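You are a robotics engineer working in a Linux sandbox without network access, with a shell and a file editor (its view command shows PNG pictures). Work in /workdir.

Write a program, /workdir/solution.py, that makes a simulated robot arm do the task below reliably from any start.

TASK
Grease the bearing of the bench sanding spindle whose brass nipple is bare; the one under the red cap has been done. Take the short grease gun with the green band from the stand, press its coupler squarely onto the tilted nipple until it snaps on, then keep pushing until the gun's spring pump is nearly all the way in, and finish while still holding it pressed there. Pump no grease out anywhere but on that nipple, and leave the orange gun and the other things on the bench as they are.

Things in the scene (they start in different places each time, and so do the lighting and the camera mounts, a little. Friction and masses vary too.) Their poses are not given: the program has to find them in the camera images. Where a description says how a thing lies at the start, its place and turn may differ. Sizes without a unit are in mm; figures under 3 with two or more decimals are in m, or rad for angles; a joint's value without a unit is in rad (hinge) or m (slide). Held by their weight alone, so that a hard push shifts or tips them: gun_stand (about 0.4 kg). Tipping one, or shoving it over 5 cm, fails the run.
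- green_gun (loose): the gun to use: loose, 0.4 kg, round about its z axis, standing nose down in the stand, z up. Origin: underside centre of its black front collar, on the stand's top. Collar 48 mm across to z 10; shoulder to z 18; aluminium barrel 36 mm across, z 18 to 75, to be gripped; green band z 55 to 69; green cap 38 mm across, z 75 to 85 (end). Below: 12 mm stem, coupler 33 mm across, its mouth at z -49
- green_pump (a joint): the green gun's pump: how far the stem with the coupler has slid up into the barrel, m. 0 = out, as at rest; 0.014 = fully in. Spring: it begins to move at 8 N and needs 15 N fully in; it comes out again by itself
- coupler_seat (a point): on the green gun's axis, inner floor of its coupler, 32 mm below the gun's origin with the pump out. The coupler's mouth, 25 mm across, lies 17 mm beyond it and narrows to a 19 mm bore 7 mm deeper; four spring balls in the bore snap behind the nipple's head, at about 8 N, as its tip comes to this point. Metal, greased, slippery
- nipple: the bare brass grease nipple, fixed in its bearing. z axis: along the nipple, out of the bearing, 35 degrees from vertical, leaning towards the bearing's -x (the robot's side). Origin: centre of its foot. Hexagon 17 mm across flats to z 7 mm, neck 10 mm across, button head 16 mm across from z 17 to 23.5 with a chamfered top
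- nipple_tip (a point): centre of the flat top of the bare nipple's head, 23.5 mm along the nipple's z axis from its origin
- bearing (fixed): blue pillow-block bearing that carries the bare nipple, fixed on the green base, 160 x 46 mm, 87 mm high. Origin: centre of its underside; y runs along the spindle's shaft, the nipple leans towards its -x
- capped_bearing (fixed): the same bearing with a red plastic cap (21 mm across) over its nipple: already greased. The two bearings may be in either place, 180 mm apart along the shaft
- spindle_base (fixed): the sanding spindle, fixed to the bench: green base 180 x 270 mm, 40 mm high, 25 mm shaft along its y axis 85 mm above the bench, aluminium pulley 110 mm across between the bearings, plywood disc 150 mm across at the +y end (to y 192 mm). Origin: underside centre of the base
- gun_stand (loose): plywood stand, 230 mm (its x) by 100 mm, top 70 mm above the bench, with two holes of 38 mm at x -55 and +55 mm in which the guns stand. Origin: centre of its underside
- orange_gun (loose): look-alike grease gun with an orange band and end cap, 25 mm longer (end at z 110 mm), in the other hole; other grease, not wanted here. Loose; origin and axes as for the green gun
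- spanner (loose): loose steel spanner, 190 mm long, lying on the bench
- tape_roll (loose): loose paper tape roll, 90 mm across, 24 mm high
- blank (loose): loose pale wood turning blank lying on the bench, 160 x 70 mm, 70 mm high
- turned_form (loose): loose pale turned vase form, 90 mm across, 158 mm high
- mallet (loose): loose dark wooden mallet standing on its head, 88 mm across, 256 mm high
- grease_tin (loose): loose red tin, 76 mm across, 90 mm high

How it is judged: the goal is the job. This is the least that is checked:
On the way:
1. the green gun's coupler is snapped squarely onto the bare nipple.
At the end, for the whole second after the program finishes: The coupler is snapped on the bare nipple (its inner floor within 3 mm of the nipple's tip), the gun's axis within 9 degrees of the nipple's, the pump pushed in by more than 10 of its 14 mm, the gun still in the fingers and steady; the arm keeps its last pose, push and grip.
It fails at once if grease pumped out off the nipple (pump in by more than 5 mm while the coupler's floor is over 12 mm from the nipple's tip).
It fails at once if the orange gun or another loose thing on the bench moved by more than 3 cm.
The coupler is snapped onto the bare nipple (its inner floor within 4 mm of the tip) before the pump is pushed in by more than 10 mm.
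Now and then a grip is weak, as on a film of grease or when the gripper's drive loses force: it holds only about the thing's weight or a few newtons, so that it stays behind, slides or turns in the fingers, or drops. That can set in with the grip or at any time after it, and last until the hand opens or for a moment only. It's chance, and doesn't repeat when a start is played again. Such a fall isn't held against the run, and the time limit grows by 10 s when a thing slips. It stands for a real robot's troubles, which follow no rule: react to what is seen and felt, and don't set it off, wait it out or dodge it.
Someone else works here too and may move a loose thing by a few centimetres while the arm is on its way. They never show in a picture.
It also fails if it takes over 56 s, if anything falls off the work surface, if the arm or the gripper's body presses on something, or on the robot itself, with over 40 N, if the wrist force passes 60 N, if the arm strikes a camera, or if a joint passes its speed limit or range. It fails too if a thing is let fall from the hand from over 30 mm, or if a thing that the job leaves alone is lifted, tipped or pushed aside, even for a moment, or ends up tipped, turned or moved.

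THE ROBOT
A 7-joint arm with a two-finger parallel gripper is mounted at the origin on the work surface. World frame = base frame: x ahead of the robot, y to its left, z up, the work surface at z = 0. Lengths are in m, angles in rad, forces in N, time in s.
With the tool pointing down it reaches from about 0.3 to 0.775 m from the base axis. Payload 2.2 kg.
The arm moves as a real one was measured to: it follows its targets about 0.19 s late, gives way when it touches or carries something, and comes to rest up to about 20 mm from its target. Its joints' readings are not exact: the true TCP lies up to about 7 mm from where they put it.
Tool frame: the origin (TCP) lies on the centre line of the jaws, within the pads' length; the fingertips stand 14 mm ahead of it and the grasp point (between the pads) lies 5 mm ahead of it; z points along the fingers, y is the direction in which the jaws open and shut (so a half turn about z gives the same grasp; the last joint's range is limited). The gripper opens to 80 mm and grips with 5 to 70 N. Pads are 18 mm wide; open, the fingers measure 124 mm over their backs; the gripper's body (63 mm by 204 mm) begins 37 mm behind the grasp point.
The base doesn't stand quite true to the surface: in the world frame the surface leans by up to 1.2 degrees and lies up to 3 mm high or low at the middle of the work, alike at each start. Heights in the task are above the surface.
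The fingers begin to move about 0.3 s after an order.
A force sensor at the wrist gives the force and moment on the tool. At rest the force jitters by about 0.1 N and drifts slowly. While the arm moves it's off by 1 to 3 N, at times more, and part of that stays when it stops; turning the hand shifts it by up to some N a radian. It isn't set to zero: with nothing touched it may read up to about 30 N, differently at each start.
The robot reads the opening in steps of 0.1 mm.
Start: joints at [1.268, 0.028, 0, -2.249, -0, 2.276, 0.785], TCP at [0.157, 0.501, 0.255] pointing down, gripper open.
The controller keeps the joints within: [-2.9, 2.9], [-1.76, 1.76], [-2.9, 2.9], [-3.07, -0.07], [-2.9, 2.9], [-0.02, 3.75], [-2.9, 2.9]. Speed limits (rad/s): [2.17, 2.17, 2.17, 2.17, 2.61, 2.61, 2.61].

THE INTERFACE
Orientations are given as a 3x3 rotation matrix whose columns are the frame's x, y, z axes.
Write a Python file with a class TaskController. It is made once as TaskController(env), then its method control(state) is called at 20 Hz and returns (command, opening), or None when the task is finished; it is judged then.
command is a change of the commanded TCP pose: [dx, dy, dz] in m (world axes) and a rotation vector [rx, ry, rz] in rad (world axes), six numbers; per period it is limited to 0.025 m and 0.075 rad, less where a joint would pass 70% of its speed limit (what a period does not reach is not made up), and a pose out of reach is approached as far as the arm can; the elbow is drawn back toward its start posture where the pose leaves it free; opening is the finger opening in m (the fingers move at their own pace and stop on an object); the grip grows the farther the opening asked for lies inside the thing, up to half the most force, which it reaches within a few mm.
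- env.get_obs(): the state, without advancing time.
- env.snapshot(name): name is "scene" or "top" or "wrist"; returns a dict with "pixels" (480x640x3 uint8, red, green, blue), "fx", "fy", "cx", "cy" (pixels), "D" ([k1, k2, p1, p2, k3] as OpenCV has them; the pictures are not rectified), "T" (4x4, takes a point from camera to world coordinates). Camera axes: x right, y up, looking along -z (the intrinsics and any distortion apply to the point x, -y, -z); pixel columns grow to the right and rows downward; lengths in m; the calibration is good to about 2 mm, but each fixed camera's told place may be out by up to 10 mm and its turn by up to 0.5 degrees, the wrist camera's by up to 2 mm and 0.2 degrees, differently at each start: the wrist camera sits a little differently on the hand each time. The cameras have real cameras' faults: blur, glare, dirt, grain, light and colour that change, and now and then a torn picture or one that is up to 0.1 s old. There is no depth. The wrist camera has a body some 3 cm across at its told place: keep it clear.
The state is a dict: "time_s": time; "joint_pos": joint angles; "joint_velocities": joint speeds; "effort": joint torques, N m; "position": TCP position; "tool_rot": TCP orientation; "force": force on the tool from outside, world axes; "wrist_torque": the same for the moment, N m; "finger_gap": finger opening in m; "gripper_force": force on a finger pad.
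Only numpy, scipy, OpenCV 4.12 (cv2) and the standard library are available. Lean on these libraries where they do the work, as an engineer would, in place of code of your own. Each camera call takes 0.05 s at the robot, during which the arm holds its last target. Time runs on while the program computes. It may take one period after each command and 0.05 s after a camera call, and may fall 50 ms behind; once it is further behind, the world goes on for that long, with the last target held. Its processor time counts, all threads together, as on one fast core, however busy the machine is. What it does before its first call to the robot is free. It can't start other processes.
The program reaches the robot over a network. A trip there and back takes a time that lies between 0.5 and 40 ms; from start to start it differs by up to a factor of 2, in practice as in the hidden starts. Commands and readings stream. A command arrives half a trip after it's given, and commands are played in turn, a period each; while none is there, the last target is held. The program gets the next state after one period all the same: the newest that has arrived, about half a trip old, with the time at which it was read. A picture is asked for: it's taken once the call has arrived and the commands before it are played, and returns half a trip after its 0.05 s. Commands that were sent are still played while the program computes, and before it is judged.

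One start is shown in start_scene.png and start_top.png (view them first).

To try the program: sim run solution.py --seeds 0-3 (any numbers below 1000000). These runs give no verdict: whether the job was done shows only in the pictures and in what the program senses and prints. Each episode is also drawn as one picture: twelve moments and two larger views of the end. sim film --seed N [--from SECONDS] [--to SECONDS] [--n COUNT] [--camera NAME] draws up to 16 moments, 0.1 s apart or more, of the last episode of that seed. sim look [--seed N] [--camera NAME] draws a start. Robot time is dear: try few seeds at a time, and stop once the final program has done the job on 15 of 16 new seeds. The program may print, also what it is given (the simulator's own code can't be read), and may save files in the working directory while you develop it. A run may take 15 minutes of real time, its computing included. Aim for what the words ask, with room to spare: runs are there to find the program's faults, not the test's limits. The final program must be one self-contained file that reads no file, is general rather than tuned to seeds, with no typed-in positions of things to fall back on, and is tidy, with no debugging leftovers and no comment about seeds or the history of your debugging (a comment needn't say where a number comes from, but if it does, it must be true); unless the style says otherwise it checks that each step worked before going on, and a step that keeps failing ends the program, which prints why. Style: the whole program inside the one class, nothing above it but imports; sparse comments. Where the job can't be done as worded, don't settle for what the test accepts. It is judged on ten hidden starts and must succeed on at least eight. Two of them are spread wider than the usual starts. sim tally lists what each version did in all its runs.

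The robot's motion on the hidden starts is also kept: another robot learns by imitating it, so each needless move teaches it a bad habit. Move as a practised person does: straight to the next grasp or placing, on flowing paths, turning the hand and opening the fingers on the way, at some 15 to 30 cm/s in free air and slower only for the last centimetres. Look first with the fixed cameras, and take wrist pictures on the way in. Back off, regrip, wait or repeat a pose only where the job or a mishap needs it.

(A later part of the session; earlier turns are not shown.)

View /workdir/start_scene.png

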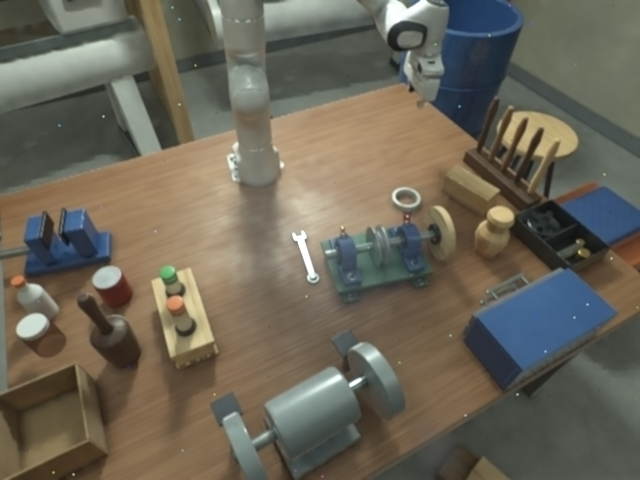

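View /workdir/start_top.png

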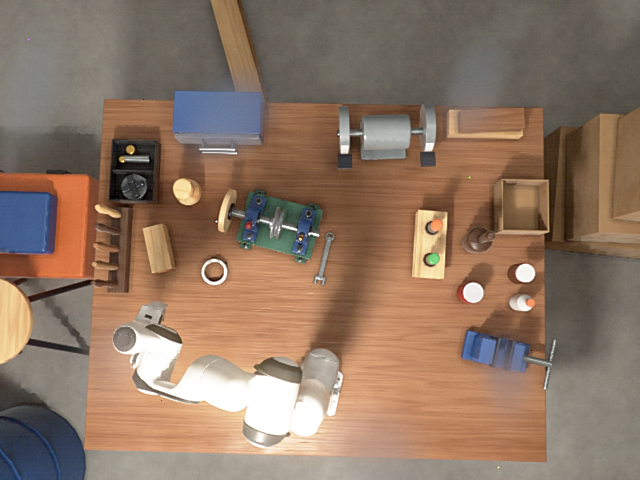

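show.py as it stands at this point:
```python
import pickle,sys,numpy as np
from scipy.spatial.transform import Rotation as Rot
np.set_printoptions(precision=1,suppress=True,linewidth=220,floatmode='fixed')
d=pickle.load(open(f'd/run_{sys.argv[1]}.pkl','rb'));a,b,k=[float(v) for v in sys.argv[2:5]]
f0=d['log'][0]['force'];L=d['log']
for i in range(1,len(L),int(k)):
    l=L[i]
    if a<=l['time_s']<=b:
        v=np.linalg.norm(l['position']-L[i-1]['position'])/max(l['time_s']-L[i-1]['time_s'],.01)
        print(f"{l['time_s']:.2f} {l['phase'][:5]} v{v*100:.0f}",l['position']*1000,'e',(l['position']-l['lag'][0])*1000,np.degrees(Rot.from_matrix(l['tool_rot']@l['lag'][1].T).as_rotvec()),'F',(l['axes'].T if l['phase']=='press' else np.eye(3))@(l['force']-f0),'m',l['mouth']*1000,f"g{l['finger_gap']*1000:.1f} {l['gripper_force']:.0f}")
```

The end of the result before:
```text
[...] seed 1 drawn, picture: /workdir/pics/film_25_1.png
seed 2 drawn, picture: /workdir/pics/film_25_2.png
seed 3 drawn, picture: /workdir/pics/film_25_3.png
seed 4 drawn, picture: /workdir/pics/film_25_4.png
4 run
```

```bash
cd /workdir; python3 show.py f81f7 5.5 9.0 2;python3 show.py f81f7 12.8 20 3; echo; python3 show.py 0b98b 12.4 20 2; echo;  python3 show.py e3101 13.4 20 3
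```

View /workdir/pics/film_25_1.png

```text
5.56 reach v12 [ 629.9 -260.3  161.0] e [ 1.5  2.9 -5.4] [ 0.6  0.7 -0.1] F [-0.2 -0.2  0.2] m [ -93.6 -397.5   18.1] g69.9 0
5.66 reach v9 [ 630.7 -257.8  151.2] e [ 2.3  5.6 -8.6] [0.6 0.6 0.1] F [-0.9  0.4 -0.5] m [ -97.8 -395.4    9.1] g69.9 0
5.76 reach v6 [ 630.8 -258.9  144.7] e [ 2.2  4.7 -9.0] [0.4 0.5 0.3] F [-1.3  0.7 -0.6] m [-101.7 -396.6    3.9] g69.9 0
5.86 reach v5 [ 630.0 -263.0  141.7] e [ 1.4  0.6 -6.5] [0.1 0.2 0.2] F [-1.1 -0.2 -0.2] m [-105.0 -400.7    2.5] g69.9 0
5.96 reach v4 [ 629.2 -267.4  140.9] e [ 0.6 -3.7 -2.5] [ 0.0 -0.1 -0.0] F [-1.8 -0.5 -0.3] m [-106.9 -404.8    2.9] g69.9 0
6.06 reach v1 [ 629.0 -268.7  139.8] e [ 0.4 -5.0  0.8] [ 0.1 -0.3 -0.1] F [-1.3 -0.9  0.6] m [-107.9 -406.0    2.2] g69.9 0
6.16 reach v5 [ 629.3 -266.1  137.0] e [ 0.6 -2.4  2.0] [ 0.3 -0.3  0.2] F [-1.0 -0.2  0.1] m [-108.6 -403.4   -0.7] g69.9 0
6.26 reach v7 [ 629.6 -262.0  132.1] e [1.0 1.6 0.6] [ 0.3 -0.1  0.7] F [-1.2  0.5  0.7] m [-110.2 -399.5   -5.5] g69.9 0
6.36 reach v6 [ 629.8 -259.7  126.5] e [ 1.1  4.0 -2.6] [0.2 0.1 0.8] F [-1.4  0.6 -0.4] m [-112.9 -397.4  -10.5] g69.9 0
6.46 reach v3 [ 629.6 -260.5  122.8] e [ 0.9  3.2 -4.9] [-0.0  0.2  0.5] F [-1.2  0.4 -0.8] m [-115.6 -398.3  -13.2] g69.9 0
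6.56 reach v4 [ 628.9 -263.8  122.8] e [ 0.3 -0.1 -4.0] [-0.1  0.0  0.2] F [-1.1  0.3  0.0] m [-116.7 -401.3  -12.3] g69.9 0
6.66 reach v3 [ 628.2 -267.2  124.0] e [-0.4 -3.5 -2.4] [-0.0 -0.1  0.0] F [-1.5 -0.6 -0.2] m [-117.3 -404.3  -10.5] g69.9 0
6.76 reach v2 [ 628.3 -268.2  125.6] e [-0.3 -4.5 -0.6] [ 0.0 -0.3  0.1] F [-1.5 -0.6  0.2] m [-116.5 -405.3   -9.2] g69.9 0
6.86 reach v3 [ 629.4 -266.3  126.5] e [ 0.8 -2.5  0.4] [ 0.1 -0.3  0.3] F [-1.2  0.2  0.0] m [-114.6 -403.8   -9.4] g69.9 0
6.96 grip_ v4 [ 630.7 -262.9  126.2] e [2.0 0.8 0.3] [-0.0 -0.3  0.4] F [-1.7  0.4  0.0] m [-113.0 -401.0  -10.8] g69.9 0
7.06 grip_ v2 [ 631.5 -260.6  125.9] e [2.8 3.1 0.0] [-0.1 -0.2  0.4] F [-1.0  0.2 -0.1] m [-112.1 -399.1  -11.8] g69.9 0
7.16 grip_ v1 [ 631.2 -261.0  125.7] e [ 2.6  2.7 -0.2] [-0.1 -0.1  0.3] F [-1.2  0.6 -0.0] m [-112.5 -399.4  -11.8] g69.9 0
7.26 grip_ v4 [ 629.9 -263.8  125.4] e [ 1.3 -0.1 -0.5] [-0.0 -0.1  0.1] F [-1.4 -0.3 -0.0] m [-114.3 -401.6  -10.8] g68.3 0
7.36 grip_ v3 [ 628.5 -266.9  125.1] e [-0.1 -3.1 -0.8] [ 0.0 -0.1 -0.1] F [-2.0 -0.6  0.3] m [-116.4 -404.0   -9.8] g60.0 0
7.46 grip_ v0 [ 627.9 -267.9  124.8] e [-0.7 -4.2 -1.1] [ 0.1 -0.1 -0.0] F [-1.5 -0.7  0.2] m [-117.3 -404.8   -9.6] g50.1 0
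7.56 grip_ v2 [ 628.7 -266.4  124.6] e [ 0.0 -2.7 -1.2] [ 0.0 -0.1  0.2] F [-0.8 -3.5  1.9] m [-116.4 -403.6  -10.3] g40.3 2
7.66 carry v2 [ 629.5 -265.6  125.4] e [ 0.9 -1.9 -0.7] [-0.2 -0.1  0.2] F [-1.0 -2.8 -1.3] m [-144.6 -403.5  -52.7] g35.4 35
7.76 carry v0 [ 629.8 -265.0  125.4] e [ 1.1 -1.3 -2.6] [-0.3 -0.0  0.2] F [-1.6 -2.6 -0.7] m [-144.3 -403.2  -52.8] g35.4 35
7.86 carry v1 [ 629.9 -264.7  125.6] e [ 1.3 -1.0 -7.1] [-0.2 -0.1  0.1] F [-1.7 -0.3 -4.6] m [-143.9 -402.9  -52.8] g35.4 35
7.96 carry v2 [ 630.7 -263.5  126.6] e [  2.1   0.2 -14.0] [-0.0 -0.2  0.1] F [-0.9  0.1 -5.2] m [-142.2 -401.7  -52.8] g35.4 35
8.19 carry v10 [ 630.7 -263.3  144.2] e [  2.1   0.4 -16.4] [-0.1 -0.2  0.3] F [-1.4  0.6 -5.1] m [-131.6 -400.4  -38.3] g35.4 35
8.29 carry v10 [ 630.3 -264.0  154.2] e [  1.8  -0.2 -17.8] [-0.2 -0.3  0.2] F [-1.9  0.2 -4.4] m [-126.3 -400.6  -29.7] g35.4 35
8.39 carry v14 [ 629.5 -264.9  166.4] e [  1.2  -1.0 -22.3] [-0.3 -0.2  0.1] F [-1.7 -0.2 -5.9] m [-120.2 -401.0  -19.0] g35.4 35
8.49 carry v21 [ 630.1 -265.8  185.6] e [  2.2  -1.9 -23.4] [-0.3 -0.2  0.1] F [-1.2  0.2 -7.1] m [-108.8 -402.0   -3.5] g35.4 35
8.66 carry v25 [ 632.3 -265.4  228.3] e [  5.3  -1.1 -10.8] [-0.2 -0.4  0.1] F [-1.4 -0.0 -3.5] m [ -81.4 -402.0   29.5] g35.4 35
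8.76 carry v18 [ 630.2 -264.2  247.8] e [  4.5   0.4 -11.3] [-0.1  0.0  0.1] F [-0.3  0.1 -4.4] m [ -71.1 -399.8   46.1] g35.4 35
8.86 carry v17 [ 626.6 -263.9  264.7] e [  4.2  -3.9 -14.3] [-0.1  0.8 -0.0] F [-1.8 -0.9 -4.9] m [ -63.7 -397.9   61.6] g35.4 35
8.96 carry v20 [ 626.1 -262.4  284.0] e [  9.8 -14.0 -10.2] [-0.4  1.0 -0.1] F [-1.4 -2.9 -4.5] m [ -50.8 -396.7   76.2] g35.4 35
12.94 carry v4 [528.2 123.2 250.5] e [-3.2 -1.8  1.2] [-0.2  0.1 -0.1] F [-1.3 -0.1 -4.8] m [-3.8 -1.1 22.0] g35.4 35
13.09 carry v4 [531.9 126.5 246.7] e [-2.2  0.6  0.3] [-0.3  0.1  0.3] F [-1.7  0.5 -5.2] m [-2.4  1.3 16.4] g35.4 35
13.24 carry v3 [534.7 129.5 243.1] e [-1.5  2.9 -0.5] [-0.2  0.2  0.6] F [-1.5  0.1 -4.9] m [-1.5  3.5 11.5] g35.4 35
13.39 press v2 [537.2 129.6 240.5] e [-0.6  2.5 -1.1] [-0.2  0.1  0.4] F [-4.3  0.6 -3.4] m [-0.8  2.8  7.9] g35.4 35
13.54 press v1 [538.5 129.3 238.6] e [-0.8  1.7 -0.9] [-0.1  0.1  0.2] F [-4.2  0.4 -3.0] m [-0.9  1.9  5.7] g35.4 35
13.69 press v2 [539.5 129.5 236.6] e [-1.3  1.4 -0.6] [-0.0  0.1  0.1] F [-4.3  0.3 -3.3] m [-1.2  2.0  3.5] g35.4 35
13.84 press v1 [541.0 129.7 235.3] e [-1.2  1.1  0.3] [0.0 0.0 0.1] F [-4.4  0.7  0.2] m [-0.5  1.6  1.6] g35.4 35
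13.99 press v1 [542.7 130.1 236.4] e [-1.0  1.1  3.6] [ 0.1 -0.3  0.1] F [-4.0  0.8  1.4] m [2.2 1.6 1.5] g35.4 35
14.14 press v1 [544.0 130.3 237.0] e [-1.0  0.9  6.1] [ 0.2 -0.5  0.0] F [-3.6  1.5  4.2] m [3.9 1.4 1.2] g35.4 35
14.29 press v1 [544.2 129.5 236.9] e [-1.6 -0.1  7.1] [ 0.2 -0.5 -0.1] F [-3.6  1.6  4.5] m [3.8 0.6 1.2] g35.4 35
14.44 press v0 [544.3 129.3 236.9] e [-1.6 -0.5  7.3] [ 0.2 -0.5 -0.1] F [-4.1  1.4  3.8] m [3.8 0.3 1.2] g35.4 35
14.59 press v0 [544.4 129.3 237.0] e [-1.4 -0.5  7.3] [ 0.2 -0.5  0.0] F [-3.9  1.5  3.2] m [4.0 0.2 1.2] g35.4 35
14.74 press v0 [544.6 128.9 236.9] e [-1.1 -0.9  7.1] [-0.1 -0.5  0.3] F [-3.8  1.3  4.3] m [ 3.9 -0.3  1.1] g35.4 35
14.89 press v0 [544.8 128.8 236.8] e [-0.9 -1.0  6.9] [-0.2 -0.5  0.3] F [-3.6  1.4  5.2] m [ 3.9 -0.5  0.9] g35.4 35
15.04 press v0 [545.0 128.9 236.9] e [-0.3 -0.9  6.6] [-0.2 -0.5  0.3] F [-3.5  1.4  5.8] m [ 4.1 -0.6  0.8] g35.4 35
15.19 press v0 [545.2 128.9 236.8] e [ 0.3 -0.7  5.8] [-0.1 -0.4  0.2] F [-3.7  1.3  5.9] m [ 4.1 -0.6  0.7] g35.4 35
15.34 press v0 [545.1 128.9 236.7] e [ 0.9 -0.5  4.6] [-0.1 -0.3  0.1] F [-3.4  1.2  5.5] m [ 3.8 -0.6  0.6] g35.4 35
15.49 press v1 [544.5 128.7 236.5] e [ 1.0 -0.6  3.4] [-0.1 -0.3 -0.1] F [-3.1  0.3  3.0] m [ 3.1 -0.6  0.9] g35.4 35
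15.64 press v4 [541.4 127.1 232.8] e [-1.6 -2.0 -1.1] [-0.2  0.2 -0.1] F [-5.1  0.2 -3.3] m [-2.6 -1.3 -0.3] g35.4 35
15.79 press v1 [539.5 127.3 230.1] e [-4.0 -2.0 -3.0] [-0.3  0.5 -0.0] F [-4.4  0.5 -3.3] m [-6.2 -0.4 -1.4] g35.4 35
15.94 press v2 [539.2 128.5 228.0] e [-5.4 -1.1 -3.5] [-0.3  0.7  0.1] F [-4.4  0.3 -3.1] m [-7.6  1.1 -3.1] g35.4 35
16.09 press v2 [541.1 129.5 226.6] e [-4.8 -0.5 -2.9] [-0.2  0.7  0.1] F [-5.0  0.1 -2.9] m [-6.7  1.6 -5.4] g35.4 35
16.24 press v2 [544.3 130.1 225.8] e [-3.0 -0.4 -1.7] [ 0.0  0.5 -0.2] F [-4.3  0.8 -3.0] m [-4.1  1.1 -8.0] g35.4 35
16.39 press v2 [547.1 130.7 224.3] e [-1.8 -0.2 -0.7] [ 0.1  0.4 -0.3] F [-4.3  0.4 -3.1] m [ -2.2   0.9 -10.8] g35.4 35
16.54 press v2 [549.3 131.4 222.2] e [-1.3 -0.2 -0.1] [ 0.1  0.3 -0.3] F [-4.6  0.4 -2.9] m [ -1.2   0.9 -13.9] g35.4 35
16.69 press v3 [551.4 132.0 219.1] e [-1.3 -0.2 -0.2] [ 0.2  0.2 -0.3] F [-4.1  0.2 -2.9] m [ -1.2   0.9 -17.6] g35.4 35
16.84 press v3 [553.1 132.5 215.8] e [-1.6 -0.3 -0.5] [ 0.3  0.3 -0.4] F [-4.4  0.3 -3.5] m [ -1.5   1.0 -21.3] g35.4 35
16.99 press v1 [555.1 133.3 215.8] e [-1.6 -0.2  2.5] [ 0.2 -0.1 -0.3] F [-5.2  0.4  2.7] m [  0.8   0.9 -22.6] g35.4 35
17.14 press v1 [556.1 133.5 216.1] e [-2.6 -0.6  5.9] [-0.3 -0.3  0.6] F [-6.2  1.8  6.8] m [  1.9   0.9 -22.9] g35.4 35
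17.29 press v1 [556.6 133.7 214.9] e [-4.0 -1.1  7.8] [-0.4 -0.2  0.7] F [-5.9  1.4  7.5] m [  1.5   1.0 -24.2] g35.4 35
17.44 press v2 [557.4 133.8 212.7] e [-4.9 -1.5  8.9] [-0.0 -0.1  0.1] F [-6.1  1.4  8.7] m [  0.8   0.8 -26.5] g35.4 35
17.59 press v2 [558.8 134.5 210.4] e [-5.2 -1.4 10.0] [-0.1 -0.2  0.1] F [-7.0  1.9 10.4] m [  0.9   1.0 -29.2] g35.4 35
17.74 press v2 [560.2 135.1 207.7] e [-5.3 -1.5 10.6] [-0.4 -0.2  0.6] F [-6.8  2.5 11.9] m [  0.5   1.1 -32.2] g35.4 35
17.89 press v1 [561.0 135.4 205.4] e [-5.5 -1.7 11.3] [-0.3 -0.2  0.3] F [-6.3  2.2 13.3] m [ -0.0   1.1 -34.6] g35.4 35
18.04 press v1 [561.2 135.6 203.7] e [-6.3 -2.1 11.7] [-0.1 -0.1 -0.1] F [-6.7  1.7 13.9] m [ -0.8   1.1 -36.1] g35.4 35
18.19 press v0 [561.3 135.9 203.1] e [-6.9 -2.4 12.6] [-0.2 -0.2  0.1] F [-6.5  0.6 14.5] m [ -0.9   1.4 -36.7] g35.4 35
18.34 press v0 [561.4 136.0 202.9] e [-7.4 -2.6 13.4] [-0.3 -0.2  0.3] F [-6.6  0.5 15.6] m [ -1.0   1.5 -36.9] g35.4 35
18.49 press v0 [561.5 136.0 202.9] e [-7.7 -2.8 14.1] [-0.0 -0.2 -0.0] F [-7.0  0.4 16.6] m [ -0.8   1.5 -37.0] g35.4 35

12.45 carry v3 [391.9 237.6 246.2] e [-1.4 -0.6  0.0] [ 0.1  0.2 -0.1] F [ 0.0 -0.7 -4.9] m [-1.8 -0.4 14.8] g35.4 35
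12.55 carry v3 [393.7 237.5 244.2] e [-1.0 -0.7 -0.3] [ 0.0  0.2 -0.1] F [-0.2 -0.6 -4.8] m [-1.5 -0.6 12.1] g35.4 35
12.65 press v2 [395.3 237.5 242.5] e [-0.5 -0.8 -0.5] [ 0.0  0.2 -0.1] F [-2.8 -0.6 -3.9] m [-1.2 -0.7  9.8] g35.4 35
12.75 press v2 [396.5 237.1 241.1] e [-0.4 -1.3 -0.4] [-0.0  0.2 -0.1] F [-2.9 -0.9 -3.9] m [-0.9 -1.4  8.1] g35.4 35
12.85 press v1 [397.6 236.9 240.0] e [-0.4 -1.5  0.0] [-0.0  0.1 -0.2] F [-3.0 -0.7 -3.8] m [-0.6 -1.7  6.6] g35.4 35
12.95 press v2 [398.5 237.2 238.9] e [-0.6 -1.3  0.3] [-0.0  0.0 -0.2] F [-2.7 -0.4 -4.0] m [-0.4 -1.5  5.1] g35.4 35
13.05 press v2 [399.4 237.7 237.5] e [-0.7 -0.8  0.5] [-0.0 -0.0 -0.2] F [-2.9 -0.5 -3.8] m [-0.3 -1.0  3.5] g35.4 35
13.15 press v2 [400.3 238.2 236.1] e [-0.8 -0.4  0.5] [-0.1 -0.0 -0.1] F [-2.8 -0.6 -3.9] m [-0.3 -0.4  1.8] g35.4 35
13.25 press v2 [401.4 238.6 234.5] e [-0.8 -0.0  0.4] [-0.1 -0.0 -0.0] F [-3.1 -0.7 -3.7] m [-0.3 -0.1 -0.1] g35.4 35
13.35 press v2 [402.5 238.7 233.0] e [-0.7  0.0  0.3] [-0.1  0.0  0.0] F [-2.7 -0.7 -3.4] m [-0.3  0.0 -2.0] g35.4 35
13.45 press v2 [403.6 238.6 231.4] e [-0.6 -0.1  0.3] [-0.0  0.0 -0.0] F [-2.8 -0.5 -3.8] m [-0.2 -0.1 -3.9] g35.4 35
13.55 press v2 [404.8 238.5 230.0] e [-0.5 -0.3  0.3] [-0.0  0.0 -0.1] F [-3.2 -0.5 -3.9] m [-0.1 -0.3 -5.7] g35.4 35
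13.65 press v2 [405.9 238.5 228.7] e [-0.4 -0.4  0.5] [-0.0 -0.0 -0.1] F [-2.6 -0.4 -4.2] m [ 0.2 -0.4 -7.4] g35.4 35
13.75 press v2 [407.1 238.5 227.4] e [-0.3 -0.4  0.7] [-0.0 -0.1 -0.1] F [-2.8 -0.8 -3.3] m [ 0.4 -0.4 -9.1] g35.4 35
13.85 press v2 [408.1 238.7 226.1] e [-0.3 -0.3  1.0] [-0.1 -0.1 -0.1] F [-3.0 -0.9 -3.7] m [  0.6  -0.4 -10.8] g35.4 35
13.95 press v2 [409.1 239.0 224.4] e [-0.7 -0.1  1.2] [-0.1 -0.1 -0.1] F [-3.5 -0.4 -2.5] m [  0.5  -0.1 -12.7] g35.4 35
14.05 press v2 [409.7 239.6 222.4] e [-1.4  0.5  1.1] [-0.0 -0.1  0.0] F [-3.7 -0.3 -0.7] m [ -0.0   0.6 -14.8] g35.4 35
14.15 press v2 [411.0 239.8 220.7] e [-1.5  0.6  1.4] [-0.1 -0.2  0.0] F [-3.7 -0.7 -2.2] m [  0.2   0.7 -16.8] g35.4 35
14.25 press v3 [412.3 239.4 218.3] e [-1.6  0.1  1.0] [-0.2 -0.1  0.0] F [-3.5 -0.3 -5.1] m [ -0.3  -0.0 -19.5] g35.4 35
14.35 press v2 [413.7 239.2 216.2] e [-1.6 -0.2  1.0] [-0.2 -0.1  0.1] F [-4.1 -1.8  5.0] m [ -0.4  -0.2 -22.0] g35.4 35
14.45 press v2 [415.3 239.8 215.5] e [-1.4  0.4  2.3] [-0.1 -0.3  0.1] F [-4.9 -2.4  6.2] m [  0.9   0.6 -23.5] g35.4 35
14.55 press v2 [416.3 239.9 213.8] e [-1.7  0.4  2.6] [ 0.0 -0.3  0.0] F [-5.1 -2.4  7.3] m [  0.9   0.6 -25.5] g35.4 35
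14.65 press v2 [417.4 240.0 211.8] e [-1.9  0.5  2.9] [ 0.0 -0.3  0.0] F [-4.9 -2.7  8.3] m [  0.7   0.6 -27.7] g35.4 35
14.75 press v2 [418.5 240.0 209.9] e [-2.0  0.8  3.2] [-0.0 -0.3  0.1] F [-4.8 -1.8  9.4] m [  0.5   0.6 -29.8] g35.4 35
14.85 press v2 [419.6 240.0 208.1] e [-2.1  1.0  3.6] [-0.1 -0.3  0.2] F [-4.9 -2.7 10.8] m [  0.4   0.7 -32.0] g35.4 35
14.95 press v2 [420.6 240.0 206.2] e [-2.1  1.1  3.8] [-0.0 -0.4  0.2] F [-4.7 -2.1 11.5] m [  0.3   0.7 -34.1] g35.4 35
15.05 press v2 [421.7 240.1 204.7] e [-1.9  1.5  4.2] [ 0.2 -0.4  0.2] F [-5.9 -6.5 31.7] m [  0.5   1.0 -35.9] g35.4 35
15.15 press v1 [422.9 240.2 205.3] e [-1.2  1.9  6.1] [ 0.5 -0.7  0.3] F [-4.9 -4.7 31.4] m [  2.4   1.6 -36.1] g35.4 35
15.25 press v0 [423.3 240.1 205.4] e [-0.4  2.4  6.3] [ 0.6 -0.8  0.4] F [-4.6 -4.4 34.3] m [  3.1   1.6 -36.3] g35.4 35
15.35 press v0 [423.4 239.9 205.6] e [0.4 2.6 5.9] [ 0.5 -0.9  0.5] F [-5.4 -1.6 26.4] m [  3.3   1.4 -36.2] g35.4 35
15.45 press v1 [422.7 239.7 205.4] e [0.6 2.6 4.6] [ 0.5 -0.8  0.5] F [-4.6  1.1 12.1] m [  2.4   1.2 -35.9] g35.4 35

13.43 carry v4 [504.8 178.2 250.5] e [-1.9  0.6  3.2] [ 0.1 -0.1 -0.2] F [ 0.4  2.1 -5.0] m [-0.5  0.1 21.6] g35.4 35
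13.57 carry v3 [508.1 176.7 247.0] e [-1.1  0.0  2.7] [ 0.2 -0.0 -0.2] F [ 0.0  1.7 -5.3] m [ 0.3 -0.1 16.7] g35.4 35
13.72 press v2 [510.3 176.0 243.7] e [-0.8 -0.1  2.0] [ 0.4  0.1 -0.2] F [-3.1  1.7 -3.8] m [ 0.2  0.1 12.8] g35.4 35
13.88 press v2 [511.2 174.9 240.7] e [-1.3 -0.6  1.2] [ 0.4  0.2 -0.2] F [-3.4  1.6 -4.2] m [-0.8 -0.7  9.7] g35.4 35
14.03 press v2 [512.3 174.1 238.4] e [-1.7 -1.1  1.1] [ 0.2  0.1 -0.1] F [-3.4  1.5 -3.6] m [-0.7 -1.4  7.0] g35.4 35
14.18 press v2 [514.3 173.9 236.7] e [-1.2 -0.8  1.6] [ 0.2 -0.1 -0.2] F [-2.9  1.7 -4.0] m [ 0.5 -1.0  4.6] g35.4 35
14.32 press v2 [516.2 174.3 234.7] e [-0.8  0.1  1.9] [ 0.2 -0.3 -0.6] F [-3.4  1.5 -4.0] m [ 1.0 -0.3  2.0] g35.4 35
14.47 press v2 [517.4 174.5 231.8] e [-1.1  0.7  1.1] [-0.0 -0.2 -0.3] F [-2.8  1.2 -3.5] m [ 0.2  0.1 -1.0] g35.4 35
14.62 press v2 [518.6 174.0 228.9] e [-1.4  0.7  0.4] [-0.1  0.0  0.0] F [-3.0  1.8 -3.5] m [-0.7  0.0 -4.1] g35.4 35
14.78 press v2 [520.1 172.9 226.3] e [-1.3  0.1  0.1] [ 0.0  0.1 -0.1] F [-3.0  1.2 -3.9] m [-0.8 -0.5 -7.2] g35.4 35
14.93 press v2 [521.9 171.8 224.0] e [-1.1 -0.6 -0.0] [ 0.1  0.0 -0.3] F [-3.1  1.6 -4.1] m [ -0.4  -1.2 -10.3] g35.4 35
15.07 press v2 [523.8 171.5 221.6] e [-1.0 -0.4  0.4] [-0.1 -0.0 -0.2] F [-3.5  1.3 -4.0] m [  0.1  -1.1 -13.3] g35.4 35
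15.22 press v2 [525.9 172.4 219.4] e [-0.8  1.1  1.0] [-0.1 -0.1 -0.0] F [-3.4  1.1 -0.5] m [  0.4   0.6 -16.1] g35.4 35
15.38 press v3 [527.8 171.9 216.6] e [-1.0  1.2  1.2] [-0.0 -0.0 -0.1] F [-2.9  1.8 -4.3] m [  0.3   0.6 -19.5] g35.4 35
15.53 press v2 [529.5 170.3 212.9] e [-1.3  0.3  0.6] [-0.0 -0.0 -0.1] F [-3.4  0.0  5.2] m [ -0.1  -0.3 -23.7] g35.4 35
15.68 press v2 [531.3 170.5 211.8] e [-1.5  1.1  2.6] [ 0.1  0.0 -0.0] F [-4.0 -1.2  6.7] m [  0.6   0.6 -25.6] g35.4 35
15.82 press v2 [532.8 169.9 209.6] e [-2.0  1.5  3.4] [ 0.3  0.1 -0.0] F [-4.2 -0.8  7.8] m [  0.4   0.6 -28.3] g35.4 35
15.97 press v2 [534.0 169.2 207.0] e [-2.6  2.1  3.9] [0.4 0.1 0.1] F [-4.0 -0.5  9.2] m [  0.1   0.6 -31.2] g35.4 35
16.12 press v2 [535.5 168.6 204.6] e [-2.9  2.9  4.6] [ 0.5 -0.0  0.1] F [-4.2 -0.3 10.2] m [  0.2   0.6 -34.0] g35.4 35
16.27 press v2 [536.9 168.1 202.5] e [-3.1  3.5  5.1] [ 0.4 -0.0  0.2] F [-4.5  0.1 11.7] m [  0.2   0.5 -36.6] g35.4 35
16.43 press v1 [537.9 167.8 202.5] e [-3.2  3.9  7.1] [ 0.5 -0.1  0.2] F [-5.6 -2.2 22.9] m [  1.1   0.7 -37.2] g35.4 35
16.57 press v0 [538.2 167.6 202.8] e [-2.4  3.6  7.2] [ 0.6 -0.1  0.1] F [-6.0 -0.7 20.7] m [  1.5   0.6 -37.2] g35.4 35
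16.73 press v1 [537.7 167.7 202.5] e [-1.4  3.4  5.6] [ 0.7 -0.0 -0.0] F [-4.9 -0.2 17.9] m [  0.8   0.6 -37.1] g35.4 35
```

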